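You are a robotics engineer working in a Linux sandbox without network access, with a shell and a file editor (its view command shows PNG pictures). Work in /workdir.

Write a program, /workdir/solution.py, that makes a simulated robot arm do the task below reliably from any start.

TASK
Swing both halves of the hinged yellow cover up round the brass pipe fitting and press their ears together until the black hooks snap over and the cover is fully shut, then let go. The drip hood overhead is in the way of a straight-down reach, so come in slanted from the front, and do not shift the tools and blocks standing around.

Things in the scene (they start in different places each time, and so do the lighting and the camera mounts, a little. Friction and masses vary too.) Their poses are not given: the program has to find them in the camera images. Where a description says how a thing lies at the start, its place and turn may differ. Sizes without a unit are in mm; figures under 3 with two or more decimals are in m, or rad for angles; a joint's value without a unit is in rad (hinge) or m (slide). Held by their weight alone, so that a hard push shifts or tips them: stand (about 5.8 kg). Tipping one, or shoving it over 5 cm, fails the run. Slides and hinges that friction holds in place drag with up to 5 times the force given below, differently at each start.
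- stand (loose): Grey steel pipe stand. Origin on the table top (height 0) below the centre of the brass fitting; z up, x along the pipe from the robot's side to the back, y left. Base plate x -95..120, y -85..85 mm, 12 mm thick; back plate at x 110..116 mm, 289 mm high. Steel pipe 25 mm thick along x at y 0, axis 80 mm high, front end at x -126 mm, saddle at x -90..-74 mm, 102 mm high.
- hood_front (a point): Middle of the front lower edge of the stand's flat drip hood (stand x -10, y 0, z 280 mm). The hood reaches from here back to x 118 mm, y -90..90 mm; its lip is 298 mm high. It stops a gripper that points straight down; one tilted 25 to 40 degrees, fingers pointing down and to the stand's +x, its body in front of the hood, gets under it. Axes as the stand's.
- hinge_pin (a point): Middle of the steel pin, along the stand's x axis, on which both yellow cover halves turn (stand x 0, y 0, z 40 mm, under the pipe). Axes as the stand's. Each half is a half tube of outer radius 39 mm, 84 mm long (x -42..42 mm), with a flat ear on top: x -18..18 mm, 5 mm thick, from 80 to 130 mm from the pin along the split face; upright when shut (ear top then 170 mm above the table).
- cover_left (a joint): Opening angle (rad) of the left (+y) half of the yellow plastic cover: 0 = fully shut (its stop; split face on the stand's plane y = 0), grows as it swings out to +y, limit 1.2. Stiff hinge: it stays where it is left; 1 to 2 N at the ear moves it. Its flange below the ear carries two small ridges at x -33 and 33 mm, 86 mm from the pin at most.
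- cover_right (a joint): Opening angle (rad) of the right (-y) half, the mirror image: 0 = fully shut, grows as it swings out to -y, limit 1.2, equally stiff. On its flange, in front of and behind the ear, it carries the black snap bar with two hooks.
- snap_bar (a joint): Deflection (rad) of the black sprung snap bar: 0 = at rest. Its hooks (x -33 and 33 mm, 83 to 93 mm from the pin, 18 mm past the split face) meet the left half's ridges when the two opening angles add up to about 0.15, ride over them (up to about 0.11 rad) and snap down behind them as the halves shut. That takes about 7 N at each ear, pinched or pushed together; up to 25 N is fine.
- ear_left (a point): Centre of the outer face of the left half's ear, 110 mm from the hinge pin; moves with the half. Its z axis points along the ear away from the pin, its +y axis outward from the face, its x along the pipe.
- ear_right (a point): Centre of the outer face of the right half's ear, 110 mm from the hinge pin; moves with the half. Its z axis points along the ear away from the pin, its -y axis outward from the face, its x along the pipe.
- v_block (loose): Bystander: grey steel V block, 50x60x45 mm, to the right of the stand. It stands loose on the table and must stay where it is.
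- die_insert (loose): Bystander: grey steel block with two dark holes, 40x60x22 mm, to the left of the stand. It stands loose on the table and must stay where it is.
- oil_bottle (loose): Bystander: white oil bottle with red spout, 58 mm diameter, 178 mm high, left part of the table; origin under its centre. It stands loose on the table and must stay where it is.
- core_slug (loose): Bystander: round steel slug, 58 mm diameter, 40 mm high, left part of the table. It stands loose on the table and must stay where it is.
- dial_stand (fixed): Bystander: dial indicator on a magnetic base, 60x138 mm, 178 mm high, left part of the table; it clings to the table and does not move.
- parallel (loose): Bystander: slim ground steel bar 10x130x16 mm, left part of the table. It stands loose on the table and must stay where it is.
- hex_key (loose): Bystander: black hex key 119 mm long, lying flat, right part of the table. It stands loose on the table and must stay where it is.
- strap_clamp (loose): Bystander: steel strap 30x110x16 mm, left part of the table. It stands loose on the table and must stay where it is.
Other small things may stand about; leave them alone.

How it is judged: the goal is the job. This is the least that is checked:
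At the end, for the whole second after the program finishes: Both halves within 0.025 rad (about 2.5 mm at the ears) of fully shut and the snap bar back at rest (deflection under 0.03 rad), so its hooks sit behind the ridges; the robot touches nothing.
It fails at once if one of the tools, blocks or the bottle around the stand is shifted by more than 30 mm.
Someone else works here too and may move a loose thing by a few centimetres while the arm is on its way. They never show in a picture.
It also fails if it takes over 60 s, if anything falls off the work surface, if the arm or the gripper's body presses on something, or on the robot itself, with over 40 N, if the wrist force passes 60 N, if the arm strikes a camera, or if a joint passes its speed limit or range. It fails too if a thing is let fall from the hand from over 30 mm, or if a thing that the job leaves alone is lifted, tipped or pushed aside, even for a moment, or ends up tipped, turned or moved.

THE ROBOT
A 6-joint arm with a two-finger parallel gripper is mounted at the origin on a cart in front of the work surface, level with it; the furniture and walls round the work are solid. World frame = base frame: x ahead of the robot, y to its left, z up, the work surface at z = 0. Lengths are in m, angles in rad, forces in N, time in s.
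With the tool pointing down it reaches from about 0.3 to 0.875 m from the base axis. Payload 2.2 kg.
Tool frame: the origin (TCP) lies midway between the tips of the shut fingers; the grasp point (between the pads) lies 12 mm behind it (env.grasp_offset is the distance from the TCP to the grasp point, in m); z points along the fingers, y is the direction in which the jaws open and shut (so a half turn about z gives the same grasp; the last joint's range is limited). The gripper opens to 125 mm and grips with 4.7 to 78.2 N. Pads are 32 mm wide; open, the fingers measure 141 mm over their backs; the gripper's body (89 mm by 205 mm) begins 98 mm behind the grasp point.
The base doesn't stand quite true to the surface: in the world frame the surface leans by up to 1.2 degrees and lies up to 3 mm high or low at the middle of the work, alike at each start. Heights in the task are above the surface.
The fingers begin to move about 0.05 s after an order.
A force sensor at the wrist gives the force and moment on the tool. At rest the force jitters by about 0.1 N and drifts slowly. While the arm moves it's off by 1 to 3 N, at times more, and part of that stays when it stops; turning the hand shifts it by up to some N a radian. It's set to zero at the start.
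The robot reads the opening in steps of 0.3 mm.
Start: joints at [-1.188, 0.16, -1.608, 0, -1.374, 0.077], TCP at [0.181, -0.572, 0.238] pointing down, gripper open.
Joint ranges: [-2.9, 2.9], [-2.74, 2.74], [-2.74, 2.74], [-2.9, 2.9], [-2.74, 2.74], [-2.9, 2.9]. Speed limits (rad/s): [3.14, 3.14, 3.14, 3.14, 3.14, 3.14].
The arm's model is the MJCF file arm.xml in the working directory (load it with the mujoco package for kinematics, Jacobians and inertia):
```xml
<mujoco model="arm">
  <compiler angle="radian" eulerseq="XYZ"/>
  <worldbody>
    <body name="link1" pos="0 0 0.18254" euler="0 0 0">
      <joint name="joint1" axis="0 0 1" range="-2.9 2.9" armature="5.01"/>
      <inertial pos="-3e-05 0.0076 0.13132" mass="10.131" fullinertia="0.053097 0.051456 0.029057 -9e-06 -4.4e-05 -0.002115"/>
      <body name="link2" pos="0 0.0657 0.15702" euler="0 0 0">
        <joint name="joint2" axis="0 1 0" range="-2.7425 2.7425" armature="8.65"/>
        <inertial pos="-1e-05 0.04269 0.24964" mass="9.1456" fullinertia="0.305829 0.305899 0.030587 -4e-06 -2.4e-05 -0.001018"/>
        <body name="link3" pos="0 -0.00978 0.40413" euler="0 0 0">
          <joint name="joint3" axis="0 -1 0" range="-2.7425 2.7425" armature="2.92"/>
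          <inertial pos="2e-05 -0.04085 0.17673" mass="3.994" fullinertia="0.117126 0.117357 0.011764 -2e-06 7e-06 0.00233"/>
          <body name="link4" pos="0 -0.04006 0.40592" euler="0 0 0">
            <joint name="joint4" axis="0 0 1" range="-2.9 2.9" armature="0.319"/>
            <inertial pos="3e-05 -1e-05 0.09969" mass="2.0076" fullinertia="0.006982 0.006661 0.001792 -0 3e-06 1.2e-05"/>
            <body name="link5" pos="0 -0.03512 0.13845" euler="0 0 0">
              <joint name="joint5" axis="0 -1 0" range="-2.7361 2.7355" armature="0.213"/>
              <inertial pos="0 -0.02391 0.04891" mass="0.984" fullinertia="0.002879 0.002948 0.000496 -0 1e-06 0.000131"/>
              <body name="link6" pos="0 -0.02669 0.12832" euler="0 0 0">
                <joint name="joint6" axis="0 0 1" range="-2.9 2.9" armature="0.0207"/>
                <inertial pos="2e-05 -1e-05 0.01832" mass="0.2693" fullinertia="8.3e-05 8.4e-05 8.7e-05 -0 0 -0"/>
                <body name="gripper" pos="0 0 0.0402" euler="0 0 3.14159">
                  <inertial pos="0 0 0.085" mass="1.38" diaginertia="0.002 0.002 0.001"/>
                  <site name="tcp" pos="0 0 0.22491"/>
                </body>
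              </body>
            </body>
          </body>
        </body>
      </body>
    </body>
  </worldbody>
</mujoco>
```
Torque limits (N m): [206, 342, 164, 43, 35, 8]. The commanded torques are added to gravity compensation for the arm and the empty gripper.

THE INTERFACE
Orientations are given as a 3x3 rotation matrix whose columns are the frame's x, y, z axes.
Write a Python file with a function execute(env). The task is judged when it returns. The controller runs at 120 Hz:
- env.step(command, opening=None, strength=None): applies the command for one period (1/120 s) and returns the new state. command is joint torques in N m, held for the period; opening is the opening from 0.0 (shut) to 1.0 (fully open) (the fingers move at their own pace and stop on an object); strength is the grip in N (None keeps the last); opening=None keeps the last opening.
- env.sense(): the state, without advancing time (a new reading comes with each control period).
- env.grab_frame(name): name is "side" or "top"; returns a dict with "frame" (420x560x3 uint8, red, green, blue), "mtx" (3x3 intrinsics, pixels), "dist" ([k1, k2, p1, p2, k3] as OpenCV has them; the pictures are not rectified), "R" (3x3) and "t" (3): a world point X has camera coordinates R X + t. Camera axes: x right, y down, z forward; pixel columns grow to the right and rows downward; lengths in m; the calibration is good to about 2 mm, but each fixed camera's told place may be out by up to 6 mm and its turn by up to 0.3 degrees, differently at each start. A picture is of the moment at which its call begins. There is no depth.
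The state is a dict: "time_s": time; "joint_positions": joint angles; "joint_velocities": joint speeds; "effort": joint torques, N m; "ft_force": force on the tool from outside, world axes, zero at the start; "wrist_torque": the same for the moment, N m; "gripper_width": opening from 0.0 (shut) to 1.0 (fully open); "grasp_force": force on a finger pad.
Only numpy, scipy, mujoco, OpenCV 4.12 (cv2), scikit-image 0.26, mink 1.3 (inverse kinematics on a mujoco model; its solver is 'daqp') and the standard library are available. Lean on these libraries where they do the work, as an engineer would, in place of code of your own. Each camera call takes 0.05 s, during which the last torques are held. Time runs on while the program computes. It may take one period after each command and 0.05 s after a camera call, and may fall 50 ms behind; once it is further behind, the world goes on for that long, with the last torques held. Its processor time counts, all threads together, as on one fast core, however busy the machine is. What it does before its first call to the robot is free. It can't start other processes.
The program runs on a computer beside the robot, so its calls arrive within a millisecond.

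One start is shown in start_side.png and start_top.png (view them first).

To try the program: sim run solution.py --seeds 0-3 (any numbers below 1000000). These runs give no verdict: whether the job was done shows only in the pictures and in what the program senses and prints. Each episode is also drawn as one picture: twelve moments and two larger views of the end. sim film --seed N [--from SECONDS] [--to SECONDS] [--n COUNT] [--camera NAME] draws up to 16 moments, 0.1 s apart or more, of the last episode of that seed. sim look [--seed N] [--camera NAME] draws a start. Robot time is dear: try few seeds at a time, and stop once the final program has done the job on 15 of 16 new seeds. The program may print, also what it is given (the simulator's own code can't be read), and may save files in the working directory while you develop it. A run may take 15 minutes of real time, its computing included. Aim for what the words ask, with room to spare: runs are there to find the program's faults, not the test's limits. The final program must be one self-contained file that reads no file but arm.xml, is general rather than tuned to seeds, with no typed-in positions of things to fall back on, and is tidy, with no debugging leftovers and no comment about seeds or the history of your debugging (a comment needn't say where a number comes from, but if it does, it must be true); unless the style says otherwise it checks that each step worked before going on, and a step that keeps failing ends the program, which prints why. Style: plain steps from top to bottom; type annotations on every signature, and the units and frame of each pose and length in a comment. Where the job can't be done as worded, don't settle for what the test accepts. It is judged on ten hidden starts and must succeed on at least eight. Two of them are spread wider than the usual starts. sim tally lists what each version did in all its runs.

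View /workdir/start_side.png

View /workdir/start_top.png

```bash
cd /workdir; ls -la; cat arm.xml; sim --help; nproc; python -V
```

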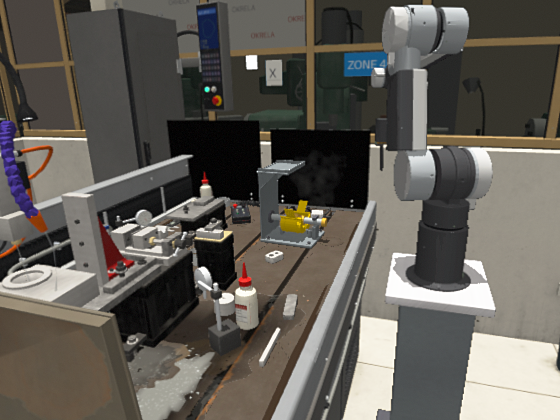

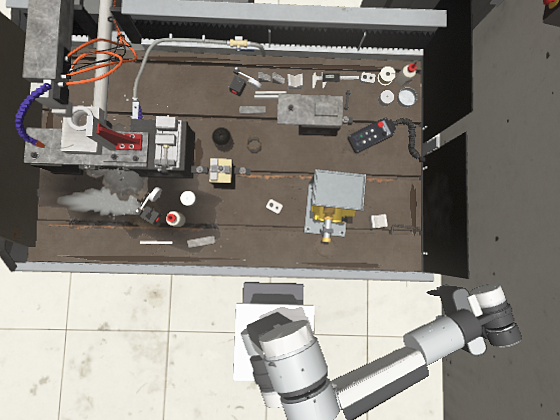

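```text
total 668
drwxr-xr-x  3 agent agent   4096 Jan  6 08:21 .
drwxr-xr-x 23 root  root    4096 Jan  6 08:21 ..
-rw-r--r--  1 agent agent   2096 Jan  1  1970 arm.xml
drwxr-xr-x  2 agent agent   4096 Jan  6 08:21 pics
-rw-r--r--  1 agent agent 335226 Jan  1  1970 start_side.png
-rw-r--r--  1 agent agent 329674 Jan  1  1970 start_top.png
<mujoco model="arm">
  <compiler angle="radian" eulerseq="XYZ"/>
  <worldbody>
    <body name="link1" pos="0 0 0.18254" euler="0 0 0">
      <joint name="joint1" axis="0 0 1" range="-2.9 2.9" armature="5.01"/>
      <inertial pos="-3e-05 0.0076 0.13132" mass="10.131" fullinertia="0.053097 0.051456 0.029057 -9e-06 -4.4e-05 -0.002115"/>
      <body name="link2" pos="0 0.0657 0.15702" euler="0 0 0">
        <joint name="joint2" axis="0 1 0" range="-2.7425 2.7425" armature="8.65"/>
        <inertial pos="-1e-05 0.04269 0.24964" mass="9.1456" fullinertia="0.305829 0.305899 0.030587 -4e-06 -2.4e-05 -0.001018"/>
        <body name="link3" pos="0 -0.00978 0.40413" euler="0 0 0">
          <joint name="joint3" axis="0 -1 0" range="-2.7425 2.7425" armature="2.92"/>
          <inertial pos="2e-05 -0.04085 0.17673" mass="3.994" fullinertia="0.117126 0.117357 0.011764 -2e-06 7e-06 0.00233"/>
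          <body name="link4" pos="0 -0.04006 0.40592" euler="0 0 0">
            <joint name="joint4" axis="0 0 1" range="-2.9 2.9" armature="0.319"/>
            <inertial pos="3e-05 -1e-05 0.09969" mass="2.0076" fullinertia="0.006982 0.006661 0.001792 -0 3e-06 1.2e-05"/>
            <body name="link5" pos="0 -0.03512 0.13845" euler="0 0 0">
              <joint name="joint5" axis="0 -1 0" range="-2.7361 2.7355" armature="0.213"/>
              <inertial pos="0 -0.02391 0.04891" mass="0.984" fullinertia="0.002879 0.002948 0.000496 -0 1e-06 0.000131"/>
              <body name="link6" pos="0 -0.02669 0.12832" euler="0 0 0">
                <joint name="joint6" axis="0 0 1" range="-2.9 2.9" armature="0.0207"/>
                <inertial pos="2e-05 -1e-05 0.01832" mass="0.2693" fullinertia="8.3e-05 8.4e-05 8.7e-05 -0 0 -0"/>
                <body name="gripper" pos="0 0 0.0402" euler="0 0 3.14159">
                  <inertial pos="0 0 0.085" mass="1.38" diaginertia="0.002 0.002 0.001"/>
                  <site name="tcp" pos="0 0 0.22491"/>
                </body>
              </body>
            </body>
          </body>
        </body>
      </body>
    </body>
  </worldbody>
</mujoco>usage: sim [-h] {run,look,film,tally} ...

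positional arguments:
  {run,look,film,tally}

options:
  -h, --help            show this help message and exit
4
Python 3.13.15
```

```bash
cd /workdir; sim run --help; sim look --help; sim film --help; mkdir -p dev; cat > dev/grab.py <<'E'
import numpy as np, pickle, time, os
def execute(env):
    d={n:env.grab_frame(n) for n in ("side","top")}
    d['s']=env.sense()
    d['side2']=env.grab_frame('side')
    k=len([f for f in os.listdir('/workdir/dev') if f.endswith('.pkl')])
    pickle.dump(d,open(f'/workdir/dev/g{k}.pkl','wb'))
    print(k,d['s'],env.grasp_offset)
    for n in ("side","top"):
        print(n,d[n]['mtx'],d[n]['dist'],-d[n]['R'].T@d[n]['t'],d[n]['R'])
E
sim run dev/grab.py --seeds 0-0; ls dev pics
```

```text
usage: sim run [-h] [--seeds SEEDS] [--film] program

positional arguments:
  program

options:
  -h, --help     show this help message and exit
  --seeds SEEDS
  --film
usage: sim look [-h] [--seed SEED] [--camera CAMERA]

options:
  -h, --help       show this help message and exit
  --seed SEED
  --camera CAMERA
usage: sim film [-h] [--seed SEED] [--from START] [--to STOP] [--n N]
                [--camera CAMERA]

options:
  -h, --help       show this help message and exit
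  --seed SEED
  --from START
  --to STOP
  --n N
  --camera CAMERA
seed 0: ran (1.45 s)
  peaks (forces smoothed over 0.04 s; joint_speed as a share of its limit): {'wrist_N': 2.34, 'joint_speed': 0.03}
  printed:
    0 {'time_s': 0.1, 'joint_positions': array([-1.188411  ,  0.16668274, -1.61827614,  0.00190739, -1.37321929,
            0.07669961]), 'joint_velocities': array([-1.13218729e-03, -1.67645931e-03,  7.63961158e-04,  6.46525221e-04,
           -1.10791178e-03, -9.27847106e-05]), 'effort': array([ 4.83925835e-01, -4.03498768e+01,  2.99570011e+01, -1.49607433e+00,
           -1.57397408e-01,  7.65289209e-03]), 'ft_force': array([ 0.08652611, -0.38710465,  0.73926154]), 'wrist_torque': array([-0.01218316, -0.01622451,  0.01030048]), 'grasp_force': 0.0, 'gripper_width': 1.0006797824696094} 0.0115
    side [[400.92422308   0.         285.44772797]
     [  0.         400.92422308 212.59035004]
     [  0.           0.           1.        ]] [-0.03872376  0.          0.          0.          0.        ] [0.06947854 1.25672643 0.58449571] [[-0.94590892 -0.32434126 -0.00768471]
     [-0.08958494  0.28388467 -0.95466436]
     [ 0.31181861 -0.9023371  -0.29758513]]
    top [[411.95647991   0.         279.00726599]
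     [  0.         411.95647991 207.048113  ]
     [  0.           0.           1.        ]] [0.03306016 0.         0.         0.         0.        ] [0.39647021 0.07004264 1.71230671] [[ 0.00268047 -0.99978257  0.02067938]
     [-0.99684375 -0.00431223 -0.07927136]
     [ 0.0793433  -0.02040163 -0.99663856]]
1 run
dev:
g0.pkl
grab.py

pics:
```

```bash
cd /workdir; sed -i '/for n in ("side","top"):$/,$d' dev/grab.py; sed -i "s/print(k,d\['s'\],env.grasp_offset)/print(k)/" dev/grab.py; sed -i "s/^    k=len.*/    k=int(d['top']['mtx'][0,0]*1e6)/" dev/grab.py; cat dev/grab.py; sim run dev/grab.py --seeds 1-11 | grep -v peaks; ls dev
```

```text
import numpy as np, pickle, time, os
def execute(env):
    d={n:env.grab_frame(n) for n in ("side","top")}
    d['s']=env.sense()
    d['side2']=env.grab_frame('side')
    k=int(d['top']['mtx'][0,0]*1e6)
    pickle.dump(d,open(f'/workdir/dev/g{k}.pkl','wb'))
    print(k)
seed 1: ran (1.45 s)
  printed:
    411956479
seed 2: ran (1.45 s)
  printed:
    411956479
seed 3: ran (1.45 s)
  printed:
    411956479
seed 4: ran (1.45 s)
  printed:
    411956479
seed 5: ran (1.45 s)
  printed:
    411956479
seed 6: ran (1.45 s)
  printed:
    411956479
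seed 7: ran (1.45 s)
  printed:
    411956479
seed 8: ran (1.45 s)
  printed:
    411956479
seed 9: ran (1.45 s)
  printed:
    411956479
seed 10: ran (1.45 s)
  printed:
    411956479
seed 11: ran (1.45 s)
  printed:
    411956479
11 run
g0.pkl
g411956479.pkl
grab.py
```

```bash
cd /workdir; mv dev/g411956479.pkl dev/g11.pkl; sed -i "s/^    k=.*/    k='tmp'/" dev/grab.py; for s in 1 2 3 4 5 6 7; do sim run dev/grab.py --seeds $s-$s >/dev/null; mv dev/gtmp.pkl dev/g$s.pkl; done; ls dev
cat > dev/show.py <<'E'
import pickle,cv2,numpy as np
S=[0,1,2,3,4,5,6,7,11]
for n in ('side','top'):
    t=[]
    for s in S:
        d=pickle.load(open(f'dev/g{s}.pkl','rb'))[n]
        im=d['frame']; 
        c=(295,205) if n=='side' else (335,205)
        t.append(cv2.resize(im[c[1]-65:c[1]+65,c[0]-65:c[0]+65,::-1],None,fx=4,fy=4,interpolation=cv2.INTER_CUBIC))
        print(n,s,(-d['R'].T@d['t']).round(3))
    cv2.imwrite(f'dev/{n}.png',np.vstack([np.hstack(t[i:i+3]) for i in (0,3,6)]))
E
python dev/show.py
```

View /workdir/dev/side.png

View /workdir/dev/top.png

```text
g0.pkl
g1.pkl
g11.pkl
g2.pkl
g3.pkl
g4.pkl
g5.pkl
g6.pkl
g7.pkl
grab.py
side 0 [0.069 1.257 0.584]
side 1 [0.087 1.262 0.608]
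side 2 [0.092 1.257 0.603]
side 3 [0.069 1.254 0.6  ]
side 4 [0.076 1.263 0.608]
side 5 [0.098 1.252 0.594]
side 6 [0.072 1.252 0.609]
side 7 [0.071 1.238 0.579]
side 11 [0.084 1.277 0.584]
top 0 [0.396 0.07  1.712]
top 1 [0.396 0.059 1.708]
top 2 [0.383 0.052 1.737]
top 3 [0.398 0.052 1.732]
top 4 [0.398 0.057 1.705]
top 5 [0.373 0.058 1.735]
top 6 [0.381 0.039 1.736]
top 7 [0.398 0.068 1.705]
top 11 [0.385 0.055 1.738]
```

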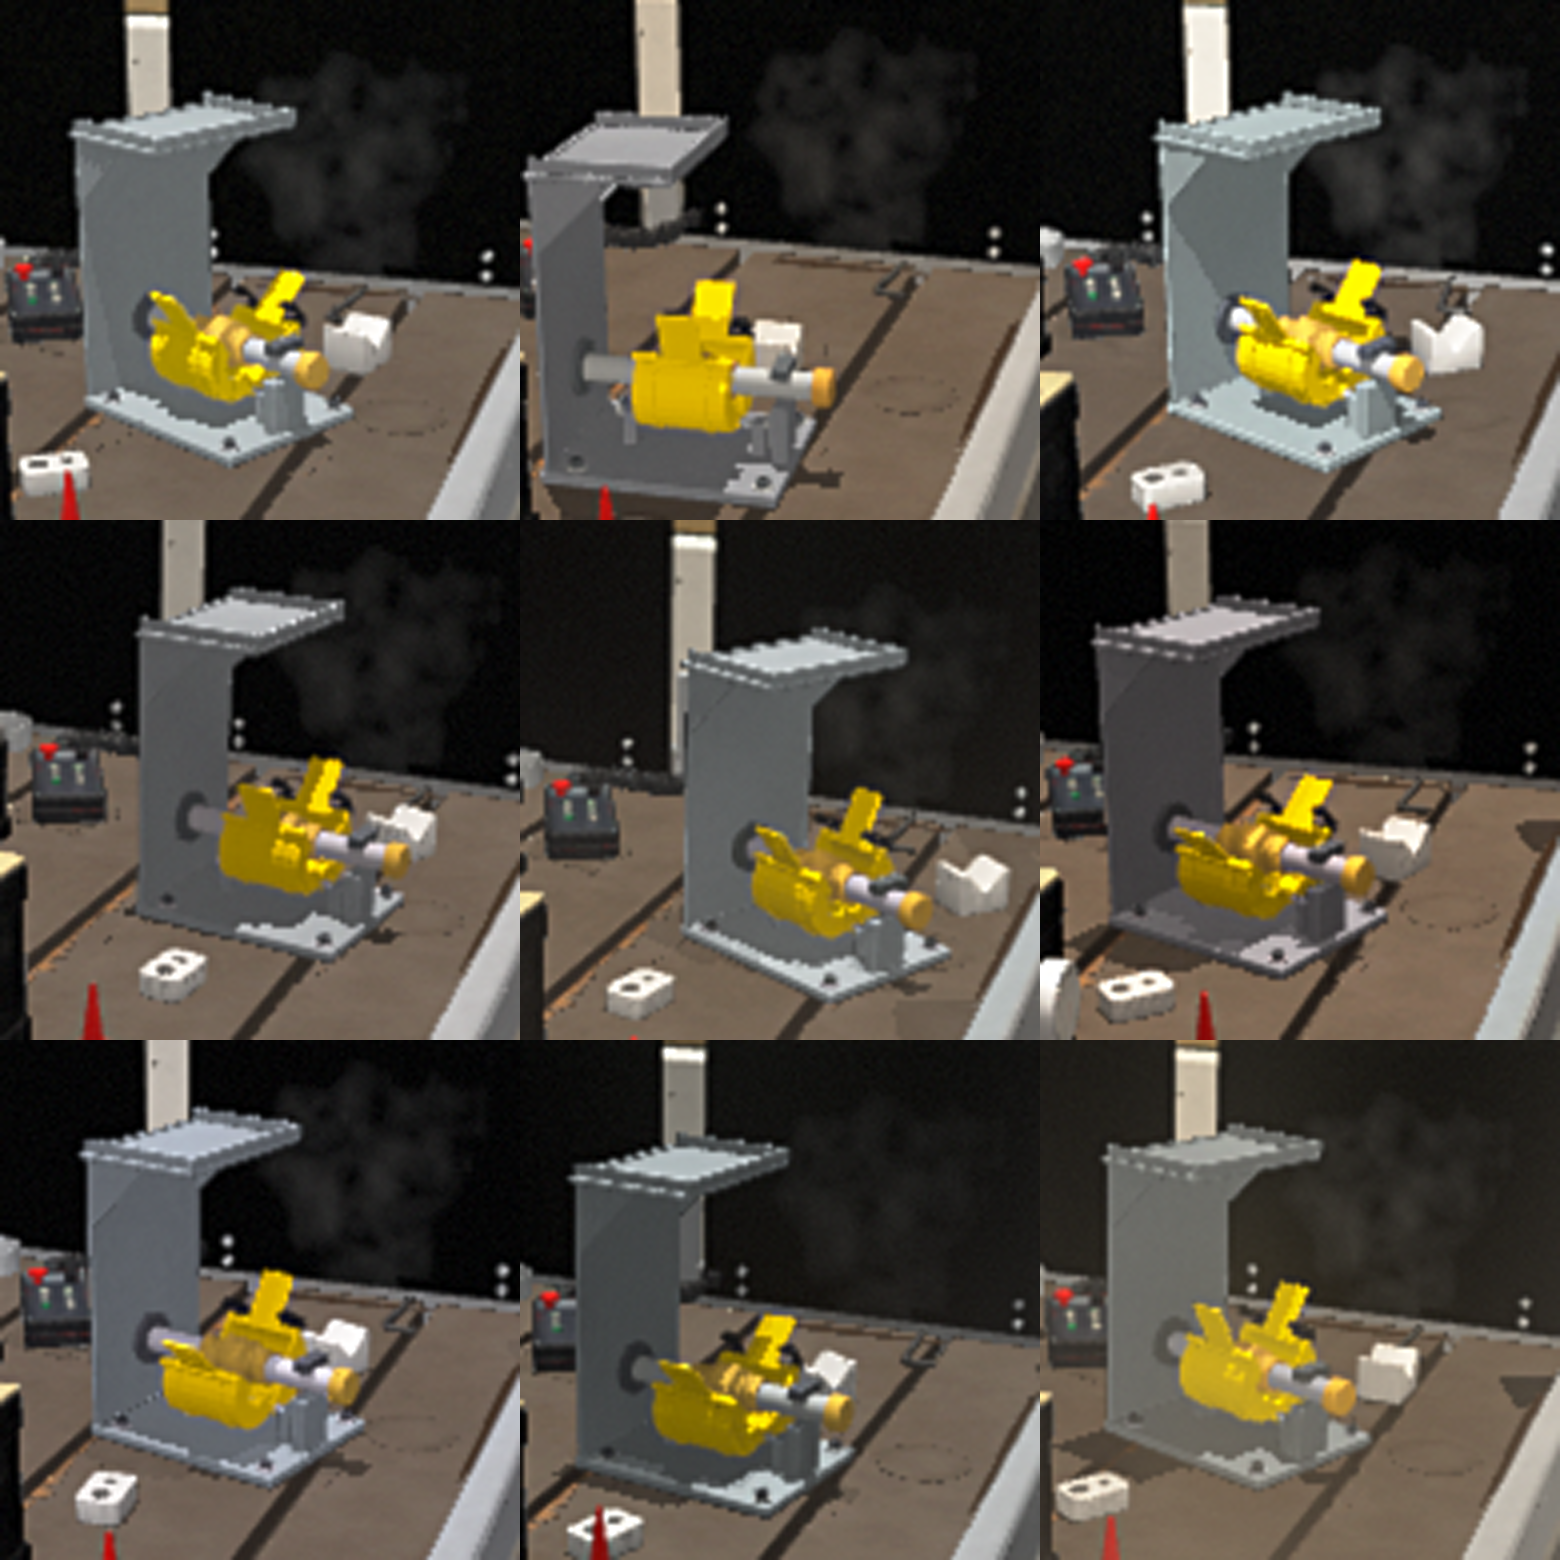

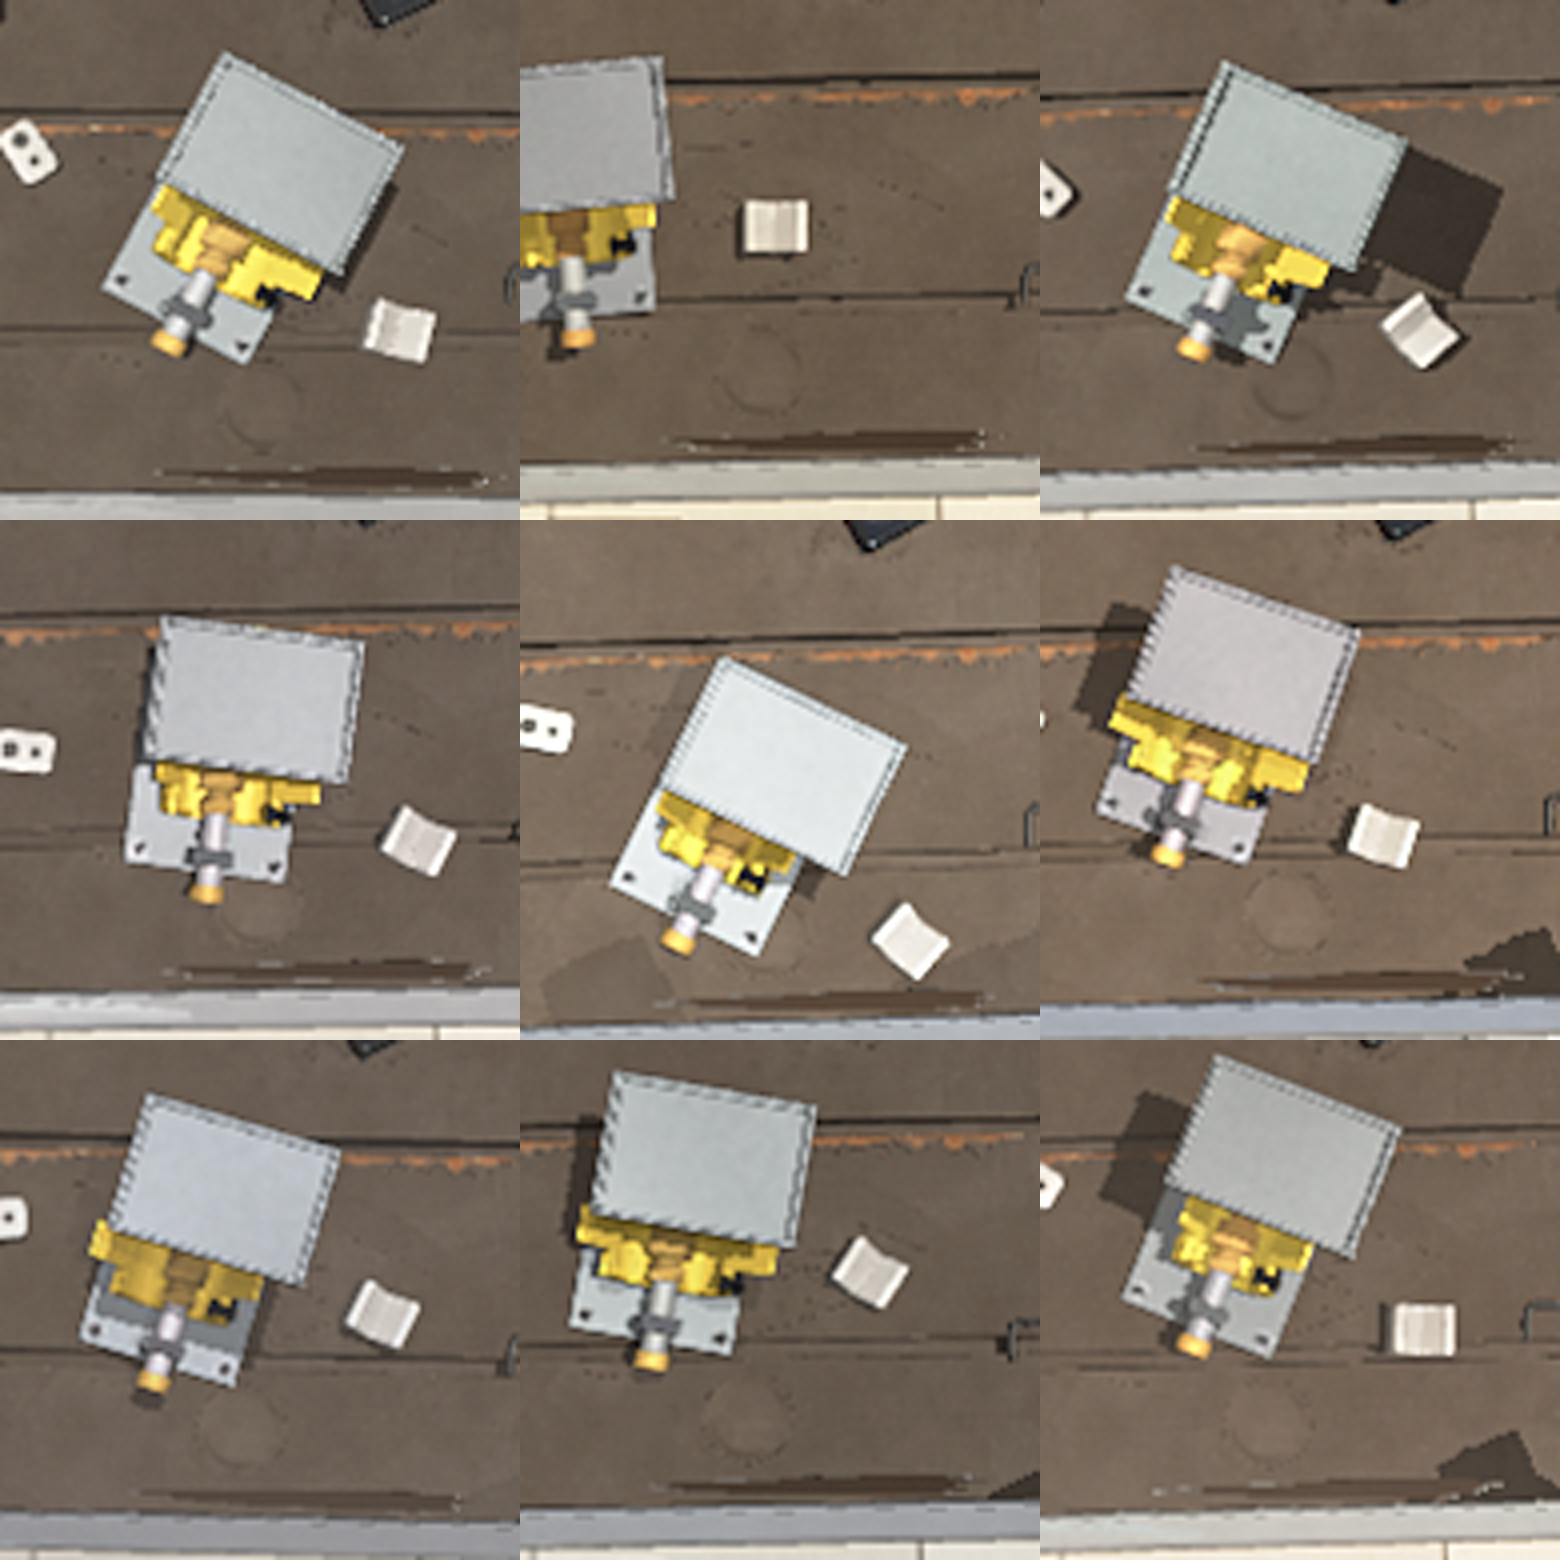

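```bash
cd /workdir; sim look --seed 0; sim look --seed 0 --camera foo; sim film --seed 7 --n 2; ls pics
cat > dev/tri.py <<'E'
import pickle,cv2,numpy as np,mujoco
m=mujoco.MjModel.from_xml_path('arm.xml');D=mujoco.MjData(m);D.qpos[:]=[-1.188, 0.16, -1.608, 0, -1.374, 0.077];mujoco.mj_forward(m,D);print(D.site_xpos,D.site_xmat.reshape(3,3).round(2))
d=pickle.load(open('dev/g0.pkl','rb'))
ims=[]
for n in ('side','top'):
    c=d[n]; im=cv2.resize(c['frame'][:,:,::-1],None,fx=2,fy=2,interpolation=cv2.INTER_CUBIC)
    for z,col in ((0,(0,255,0)),):
      for x in np.arange(.2,.81,.1):
        for y in np.arange(-.6,.41,.1):
            p=cv2.projectPoints(np.array([[x,y,z]]),cv2.Rodrigues(c['R'])[0],c['t'],c['mtx'],c['dist'])[0].ravel()*2+.5
            cv2.circle(im,tuple(p.astype(int)),2,(0,0,255) if abs(x-.3)<.01 or abs(y+.5)<.01 else col,-1)
    ims.append(im)
cv2.imwrite('dev/a.png',np.vstack(ims))
E
python dev/tri.py
```

View /workdir/dev/a.png

```text
picture: /workdir/pics/look_1.png
picture: /workdir/pics/part_0_7.png
look_1.png
part_0_7.png
[[ 0.18075468 -0.57192307  0.23844088]] [[ 0.3  -0.95 -0.  ]
 [-0.95 -0.3   0.  ]
 [-0.    0.   -1.  ]]
refused: cameras: side, top
```

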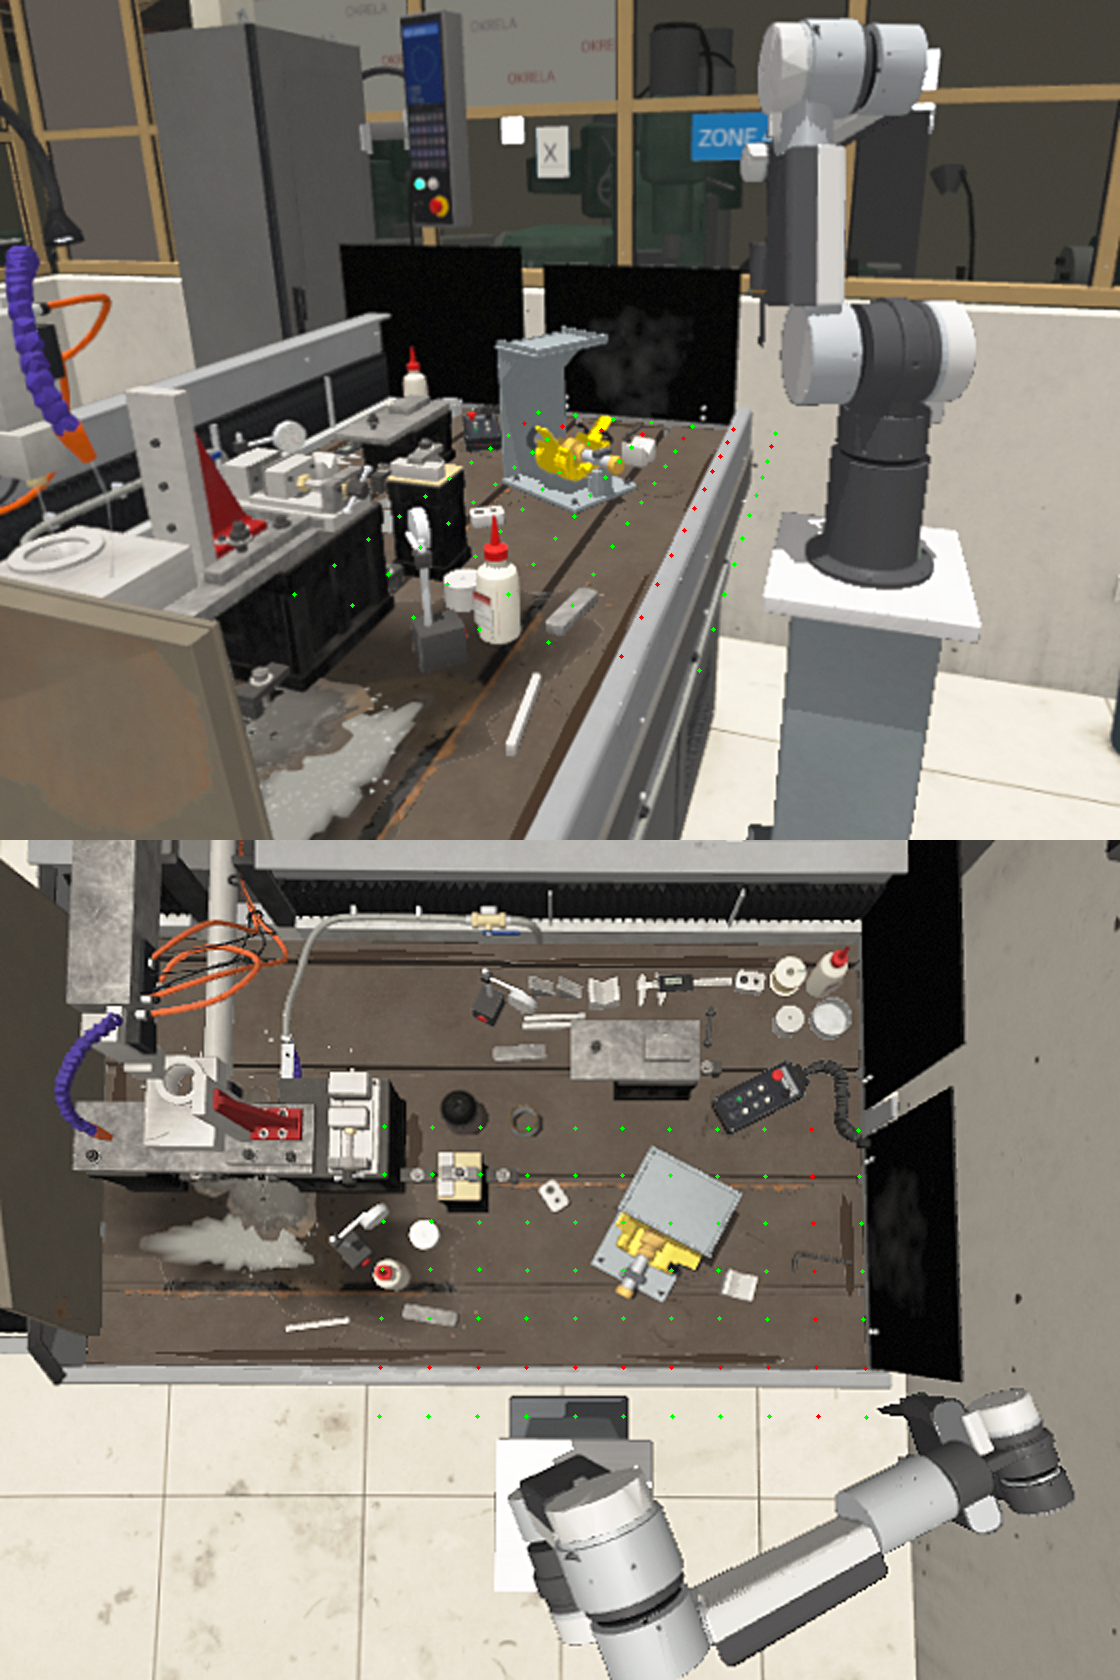

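View /workdir/pics/look_1.png

```bash
cd /workdir; cat > dev/z.py <<'E'
import pickle,cv2,numpy as np
rows=[]
for n in ('side','top'):
  t=[];u=[]
  for s in (0,1,6,7):
    im=pickle.load(open(f'dev/g{s}.pkl','rb'))[n]['frame'].astype(np.float32)
    r,g,b=im.transpose(2,0,1)
    yl=(np.minimum(r,g)-b)/(r+g+20)*2
    k=cv2.blur(((yl>.6)&(g>.7*r)).astype(np.float32),(21,21)); cy,cx=np.unravel_index(k.argmax(),k.shape)
    sl=np.s_[cy-28:cy+22,cx-25:cx+25]
    t.append(cv2.resize(im[sl][:,:,::-1].astype(np.uint8),None,fx=9,fy=9,interpolation=0))
    u.append(cv2.resize(cv2.cvtColor((yl[sl].clip(0,1)*255).astype(np.uint8),cv2.COLOR_GRAY2BGR),None,fx=9,fy=9,interpolation=0))
  rows+=[np.hstack(t),np.hstack(u)]
cv2.imwrite('dev/a.png',np.vstack(rows))
E
python dev/z.py
```

View /workdir/dev/a.png

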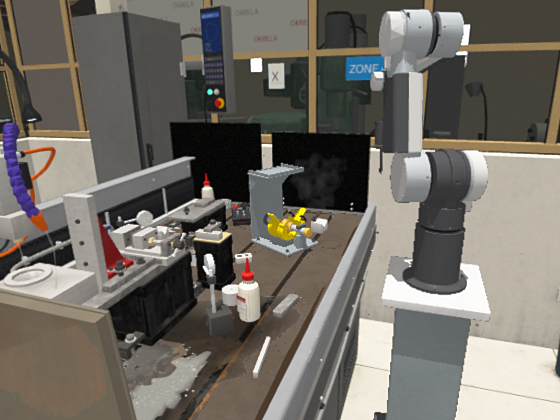

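```text
Traceback (most recent call last):
  File "/workdir/dev/z.py", line 11, in <module>
    t.append(cv2.resize(im[sl][:,:,::-1].astype(np.uint8),None,fx=9,fy=9,interpolation=0))
             ~~~~~~~~~~^^^^^^^^^^^^^^^^^^^^^^^^^^^^^^^^^^^^^^^^^^^^^^^^^^^^^^^^^^^^^^^^^^
cv2.error: OpenCV(4.12.0) /io/opencv/modules/imgproc/src/resize.cpp:4208: error: (-215:Assertion failed) !ssize.empty() in function 'resize'
```

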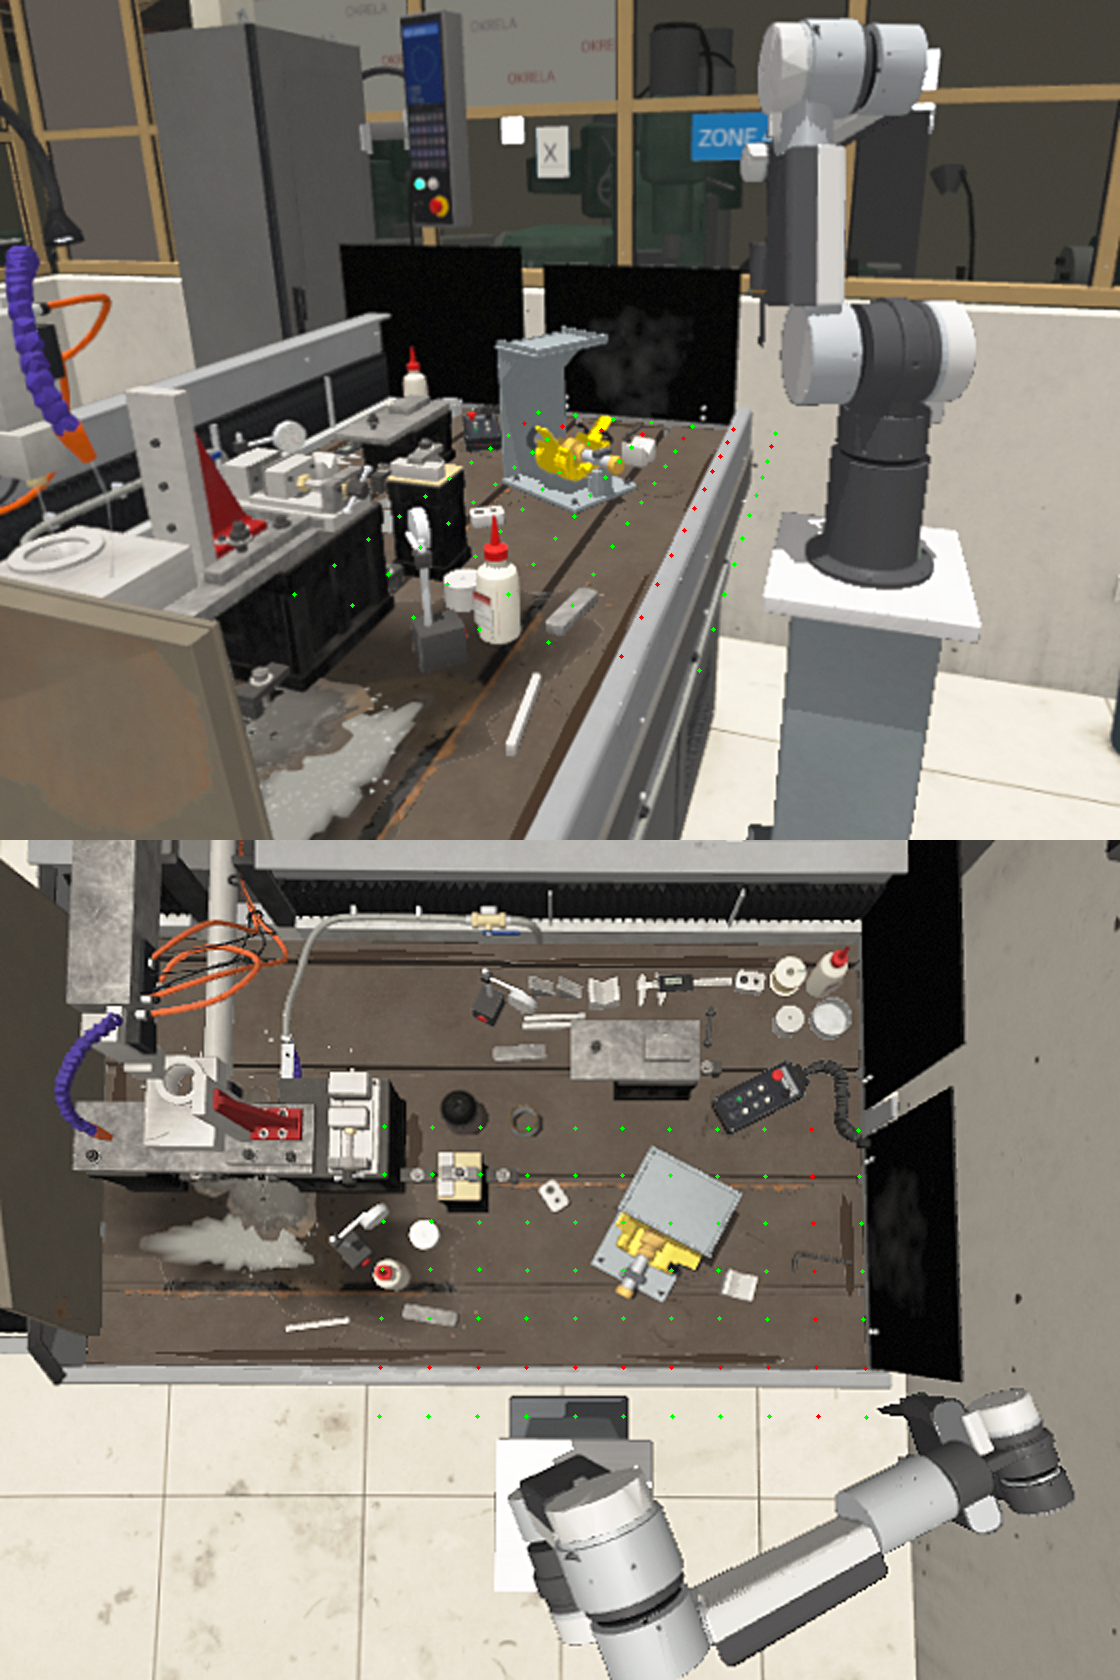

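```bash
cd /workdir; sed -i 's/((yl>.6)&(g>.7\*r))/((yl>.7)\&(g>.7*r)\&(r>90))/' dev/z.py; python dev/z.py; python - <<'E'
import pickle,cv2,numpy as np
for s in (0,1,2,3,4,5,6,7,11):
  for n in ('side','top'):
    im=pickle.load(open(f'dev/g{s}.pkl','rb'))[n]['frame']
    h=cv2.cvtColor(im,cv2.COLOR_RGB2HSV)
    m=cv2.inRange(h,(21,150,80),(34,255,255))
    k,l,st,c=cv2.connectedComponentsWithStats(m)
    o=np.argsort(-st[1:,4])[:3]+1
    print(s,n,[(int(st[i,4]),c[i].round().tolist()) for i in o],np.percentile(h[l==o[0]],[10,50,90],axis=0).T.tolist())
E
```

View /workdir/dev/a.png

```text
0 side [(604, [285.0, 225.0]), (36, [221.0, 103.0]), (18, [306.0, 230.0])] [[24.0, 25.0, 29.0], [178.0, 255.0, 255.0], [162.0, 181.0, 255.0]]
0 top [(231, [338.0, 208.0]), (159, [314.0, 195.0]), (5, [319.0, 202.0])] [[23.0, 26.0, 27.0], [153.0, 159.0, 175.0], [135.0, 243.0, 254.0]]
1 side [(799, [273.0, 231.0]), (32, [218.0, 95.0]), (5, [305.0, 233.0])] [[24.0, 24.0, 25.200000000000045], [244.8, 255.0, 255.0], [182.0, 215.0, 246.60000000000014]]
1 top [(150, [293.0, 196.0]), (115, [273.0, 199.0]), (3, [295.0, 203.0])] [[22.0, 23.0, 23.0], [163.0, 171.0, 179.0], [146.7, 177.0, 222.2]]
2 side [(693, [297.0, 225.0]), (41, [225.0, 100.0]), (19, [320.0, 231.0])] [[24.0, 25.0, 30.0], [174.2, 255.0, 255.0], [153.0, 226.0, 255.0]]
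2 top [(190, [330.0, 207.0]), (174, [309.0, 198.0])] [[22.0, 23.0, 26.0], [159.0, 166.0, 177.1], [140.9, 233.5, 253.0]]
3 side [(674, [301.0, 218.0]), (32, [233.0, 91.0]), (5, [328.0, 222.0])] [[23.0, 24.0, 25.0], [216.3, 255.0, 255.0], [139.0, 148.0, 247.70000000000005]]
3 top [(140, [339.0, 208.0]), (112, [314.0, 206.0]), (3, [328.0, 208.0])] [[21.0, 22.0, 25.0], [158.0, 169.0, 184.20000000000002], [105.9, 216.5, 250.0]]
4 side [(402, [300.0, 232.0]), (231, [314.0, 219.0]), (34, [230.0, 101.0])] [[23.0, 24.0, 25.0], [204.0, 241.5, 255.0], [137.0, 160.0, 194.0]]
4 top [(138, [311.0, 216.0]), (106, [329.0, 225.0]), (1, [319.0, 226.0])] [[22.700000000000003, 23.0, 27.299999999999997], [155.7, 170.0, 184.0], [170.4, 217.0, 244.3]]
5 side [(415, [278.0, 229.0]), (196, [294.0, 214.0]), (25, [220.0, 95.0])] [[23.0, 24.0, 24.0], [218.8, 255.0, 255.0], [115.0, 134.0, 202.0]]
5 top [(218, [324.0, 202.0]), (214, [298.0, 193.0]), (1, [308.0, 204.0])] [[21.0, 22.0, 26.0], [159.0, 169.0, 180.60000000000002], [150.8, 218.5, 245.0]]
6 side [(402, [284.0, 227.0]), (242, [296.0, 209.0]), (38, [227.0, 92.0])] [[23.0, 24.0, 24.0], [214.1, 255.0, 255.0], [155.0, 179.0, 212.0]]
6 top [(227, [303.0, 196.0]), (116, [326.0, 202.0]), (2, [324.0, 210.0])] [[22.0, 22.0, 23.0], [156.0, 160.0, 167.0], [160.0, 188.0, 218.0]]
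7 side [(718, [281.0, 228.0]), (36, [309.0, 233.0]), (30, [227.0, 99.0])] [[21.0, 25.0, 25.0], [175.7, 251.0, 255.0], [118.0, 131.0, 242.0]]
7 top [(226, [294.0, 191.0]), (222, [321.0, 195.0]), (1, [321.0, 203.0])] [[22.0, 23.0, 26.5], [155.0, 169.0, 180.5], [110.0, 202.0, 243.5]]
11 side [(647, [281.0, 219.0]), (26, [226.0, 99.0]), (9, [303.0, 226.0])] [[24.0, 24.0, 25.0], [195.0, 216.0, 242.39999999999998], [183.0, 200.0, 229.0]]
11 top [(154, [327.0, 194.0]), (137, [309.0, 188.0])] [[23.0, 23.0, 24.0], [158.0, 164.0, 170.0], [154.0, 187.0, 226.70000000000002]]
Traceback (most recent call last):
  File "/workdir/dev/z.py", line 11, in <module>
    t.append(cv2.resize(im[sl][:,:,::-1].astype(np.uint8),None,fx=9,fy=9,interpolation=0))
             ~~~~~~~~~~^^^^^^^^^^^^^^^^^^^^^^^^^^^^^^^^^^^^^^^^^^^^^^^^^^^^^^^^^^^^^^^^^^
cv2.error: OpenCV(4.12.0) /io/opencv/modules/imgproc/src/resize.cpp:4208: error: (-215:Assertion failed) !ssize.empty() in function 'resize'
```

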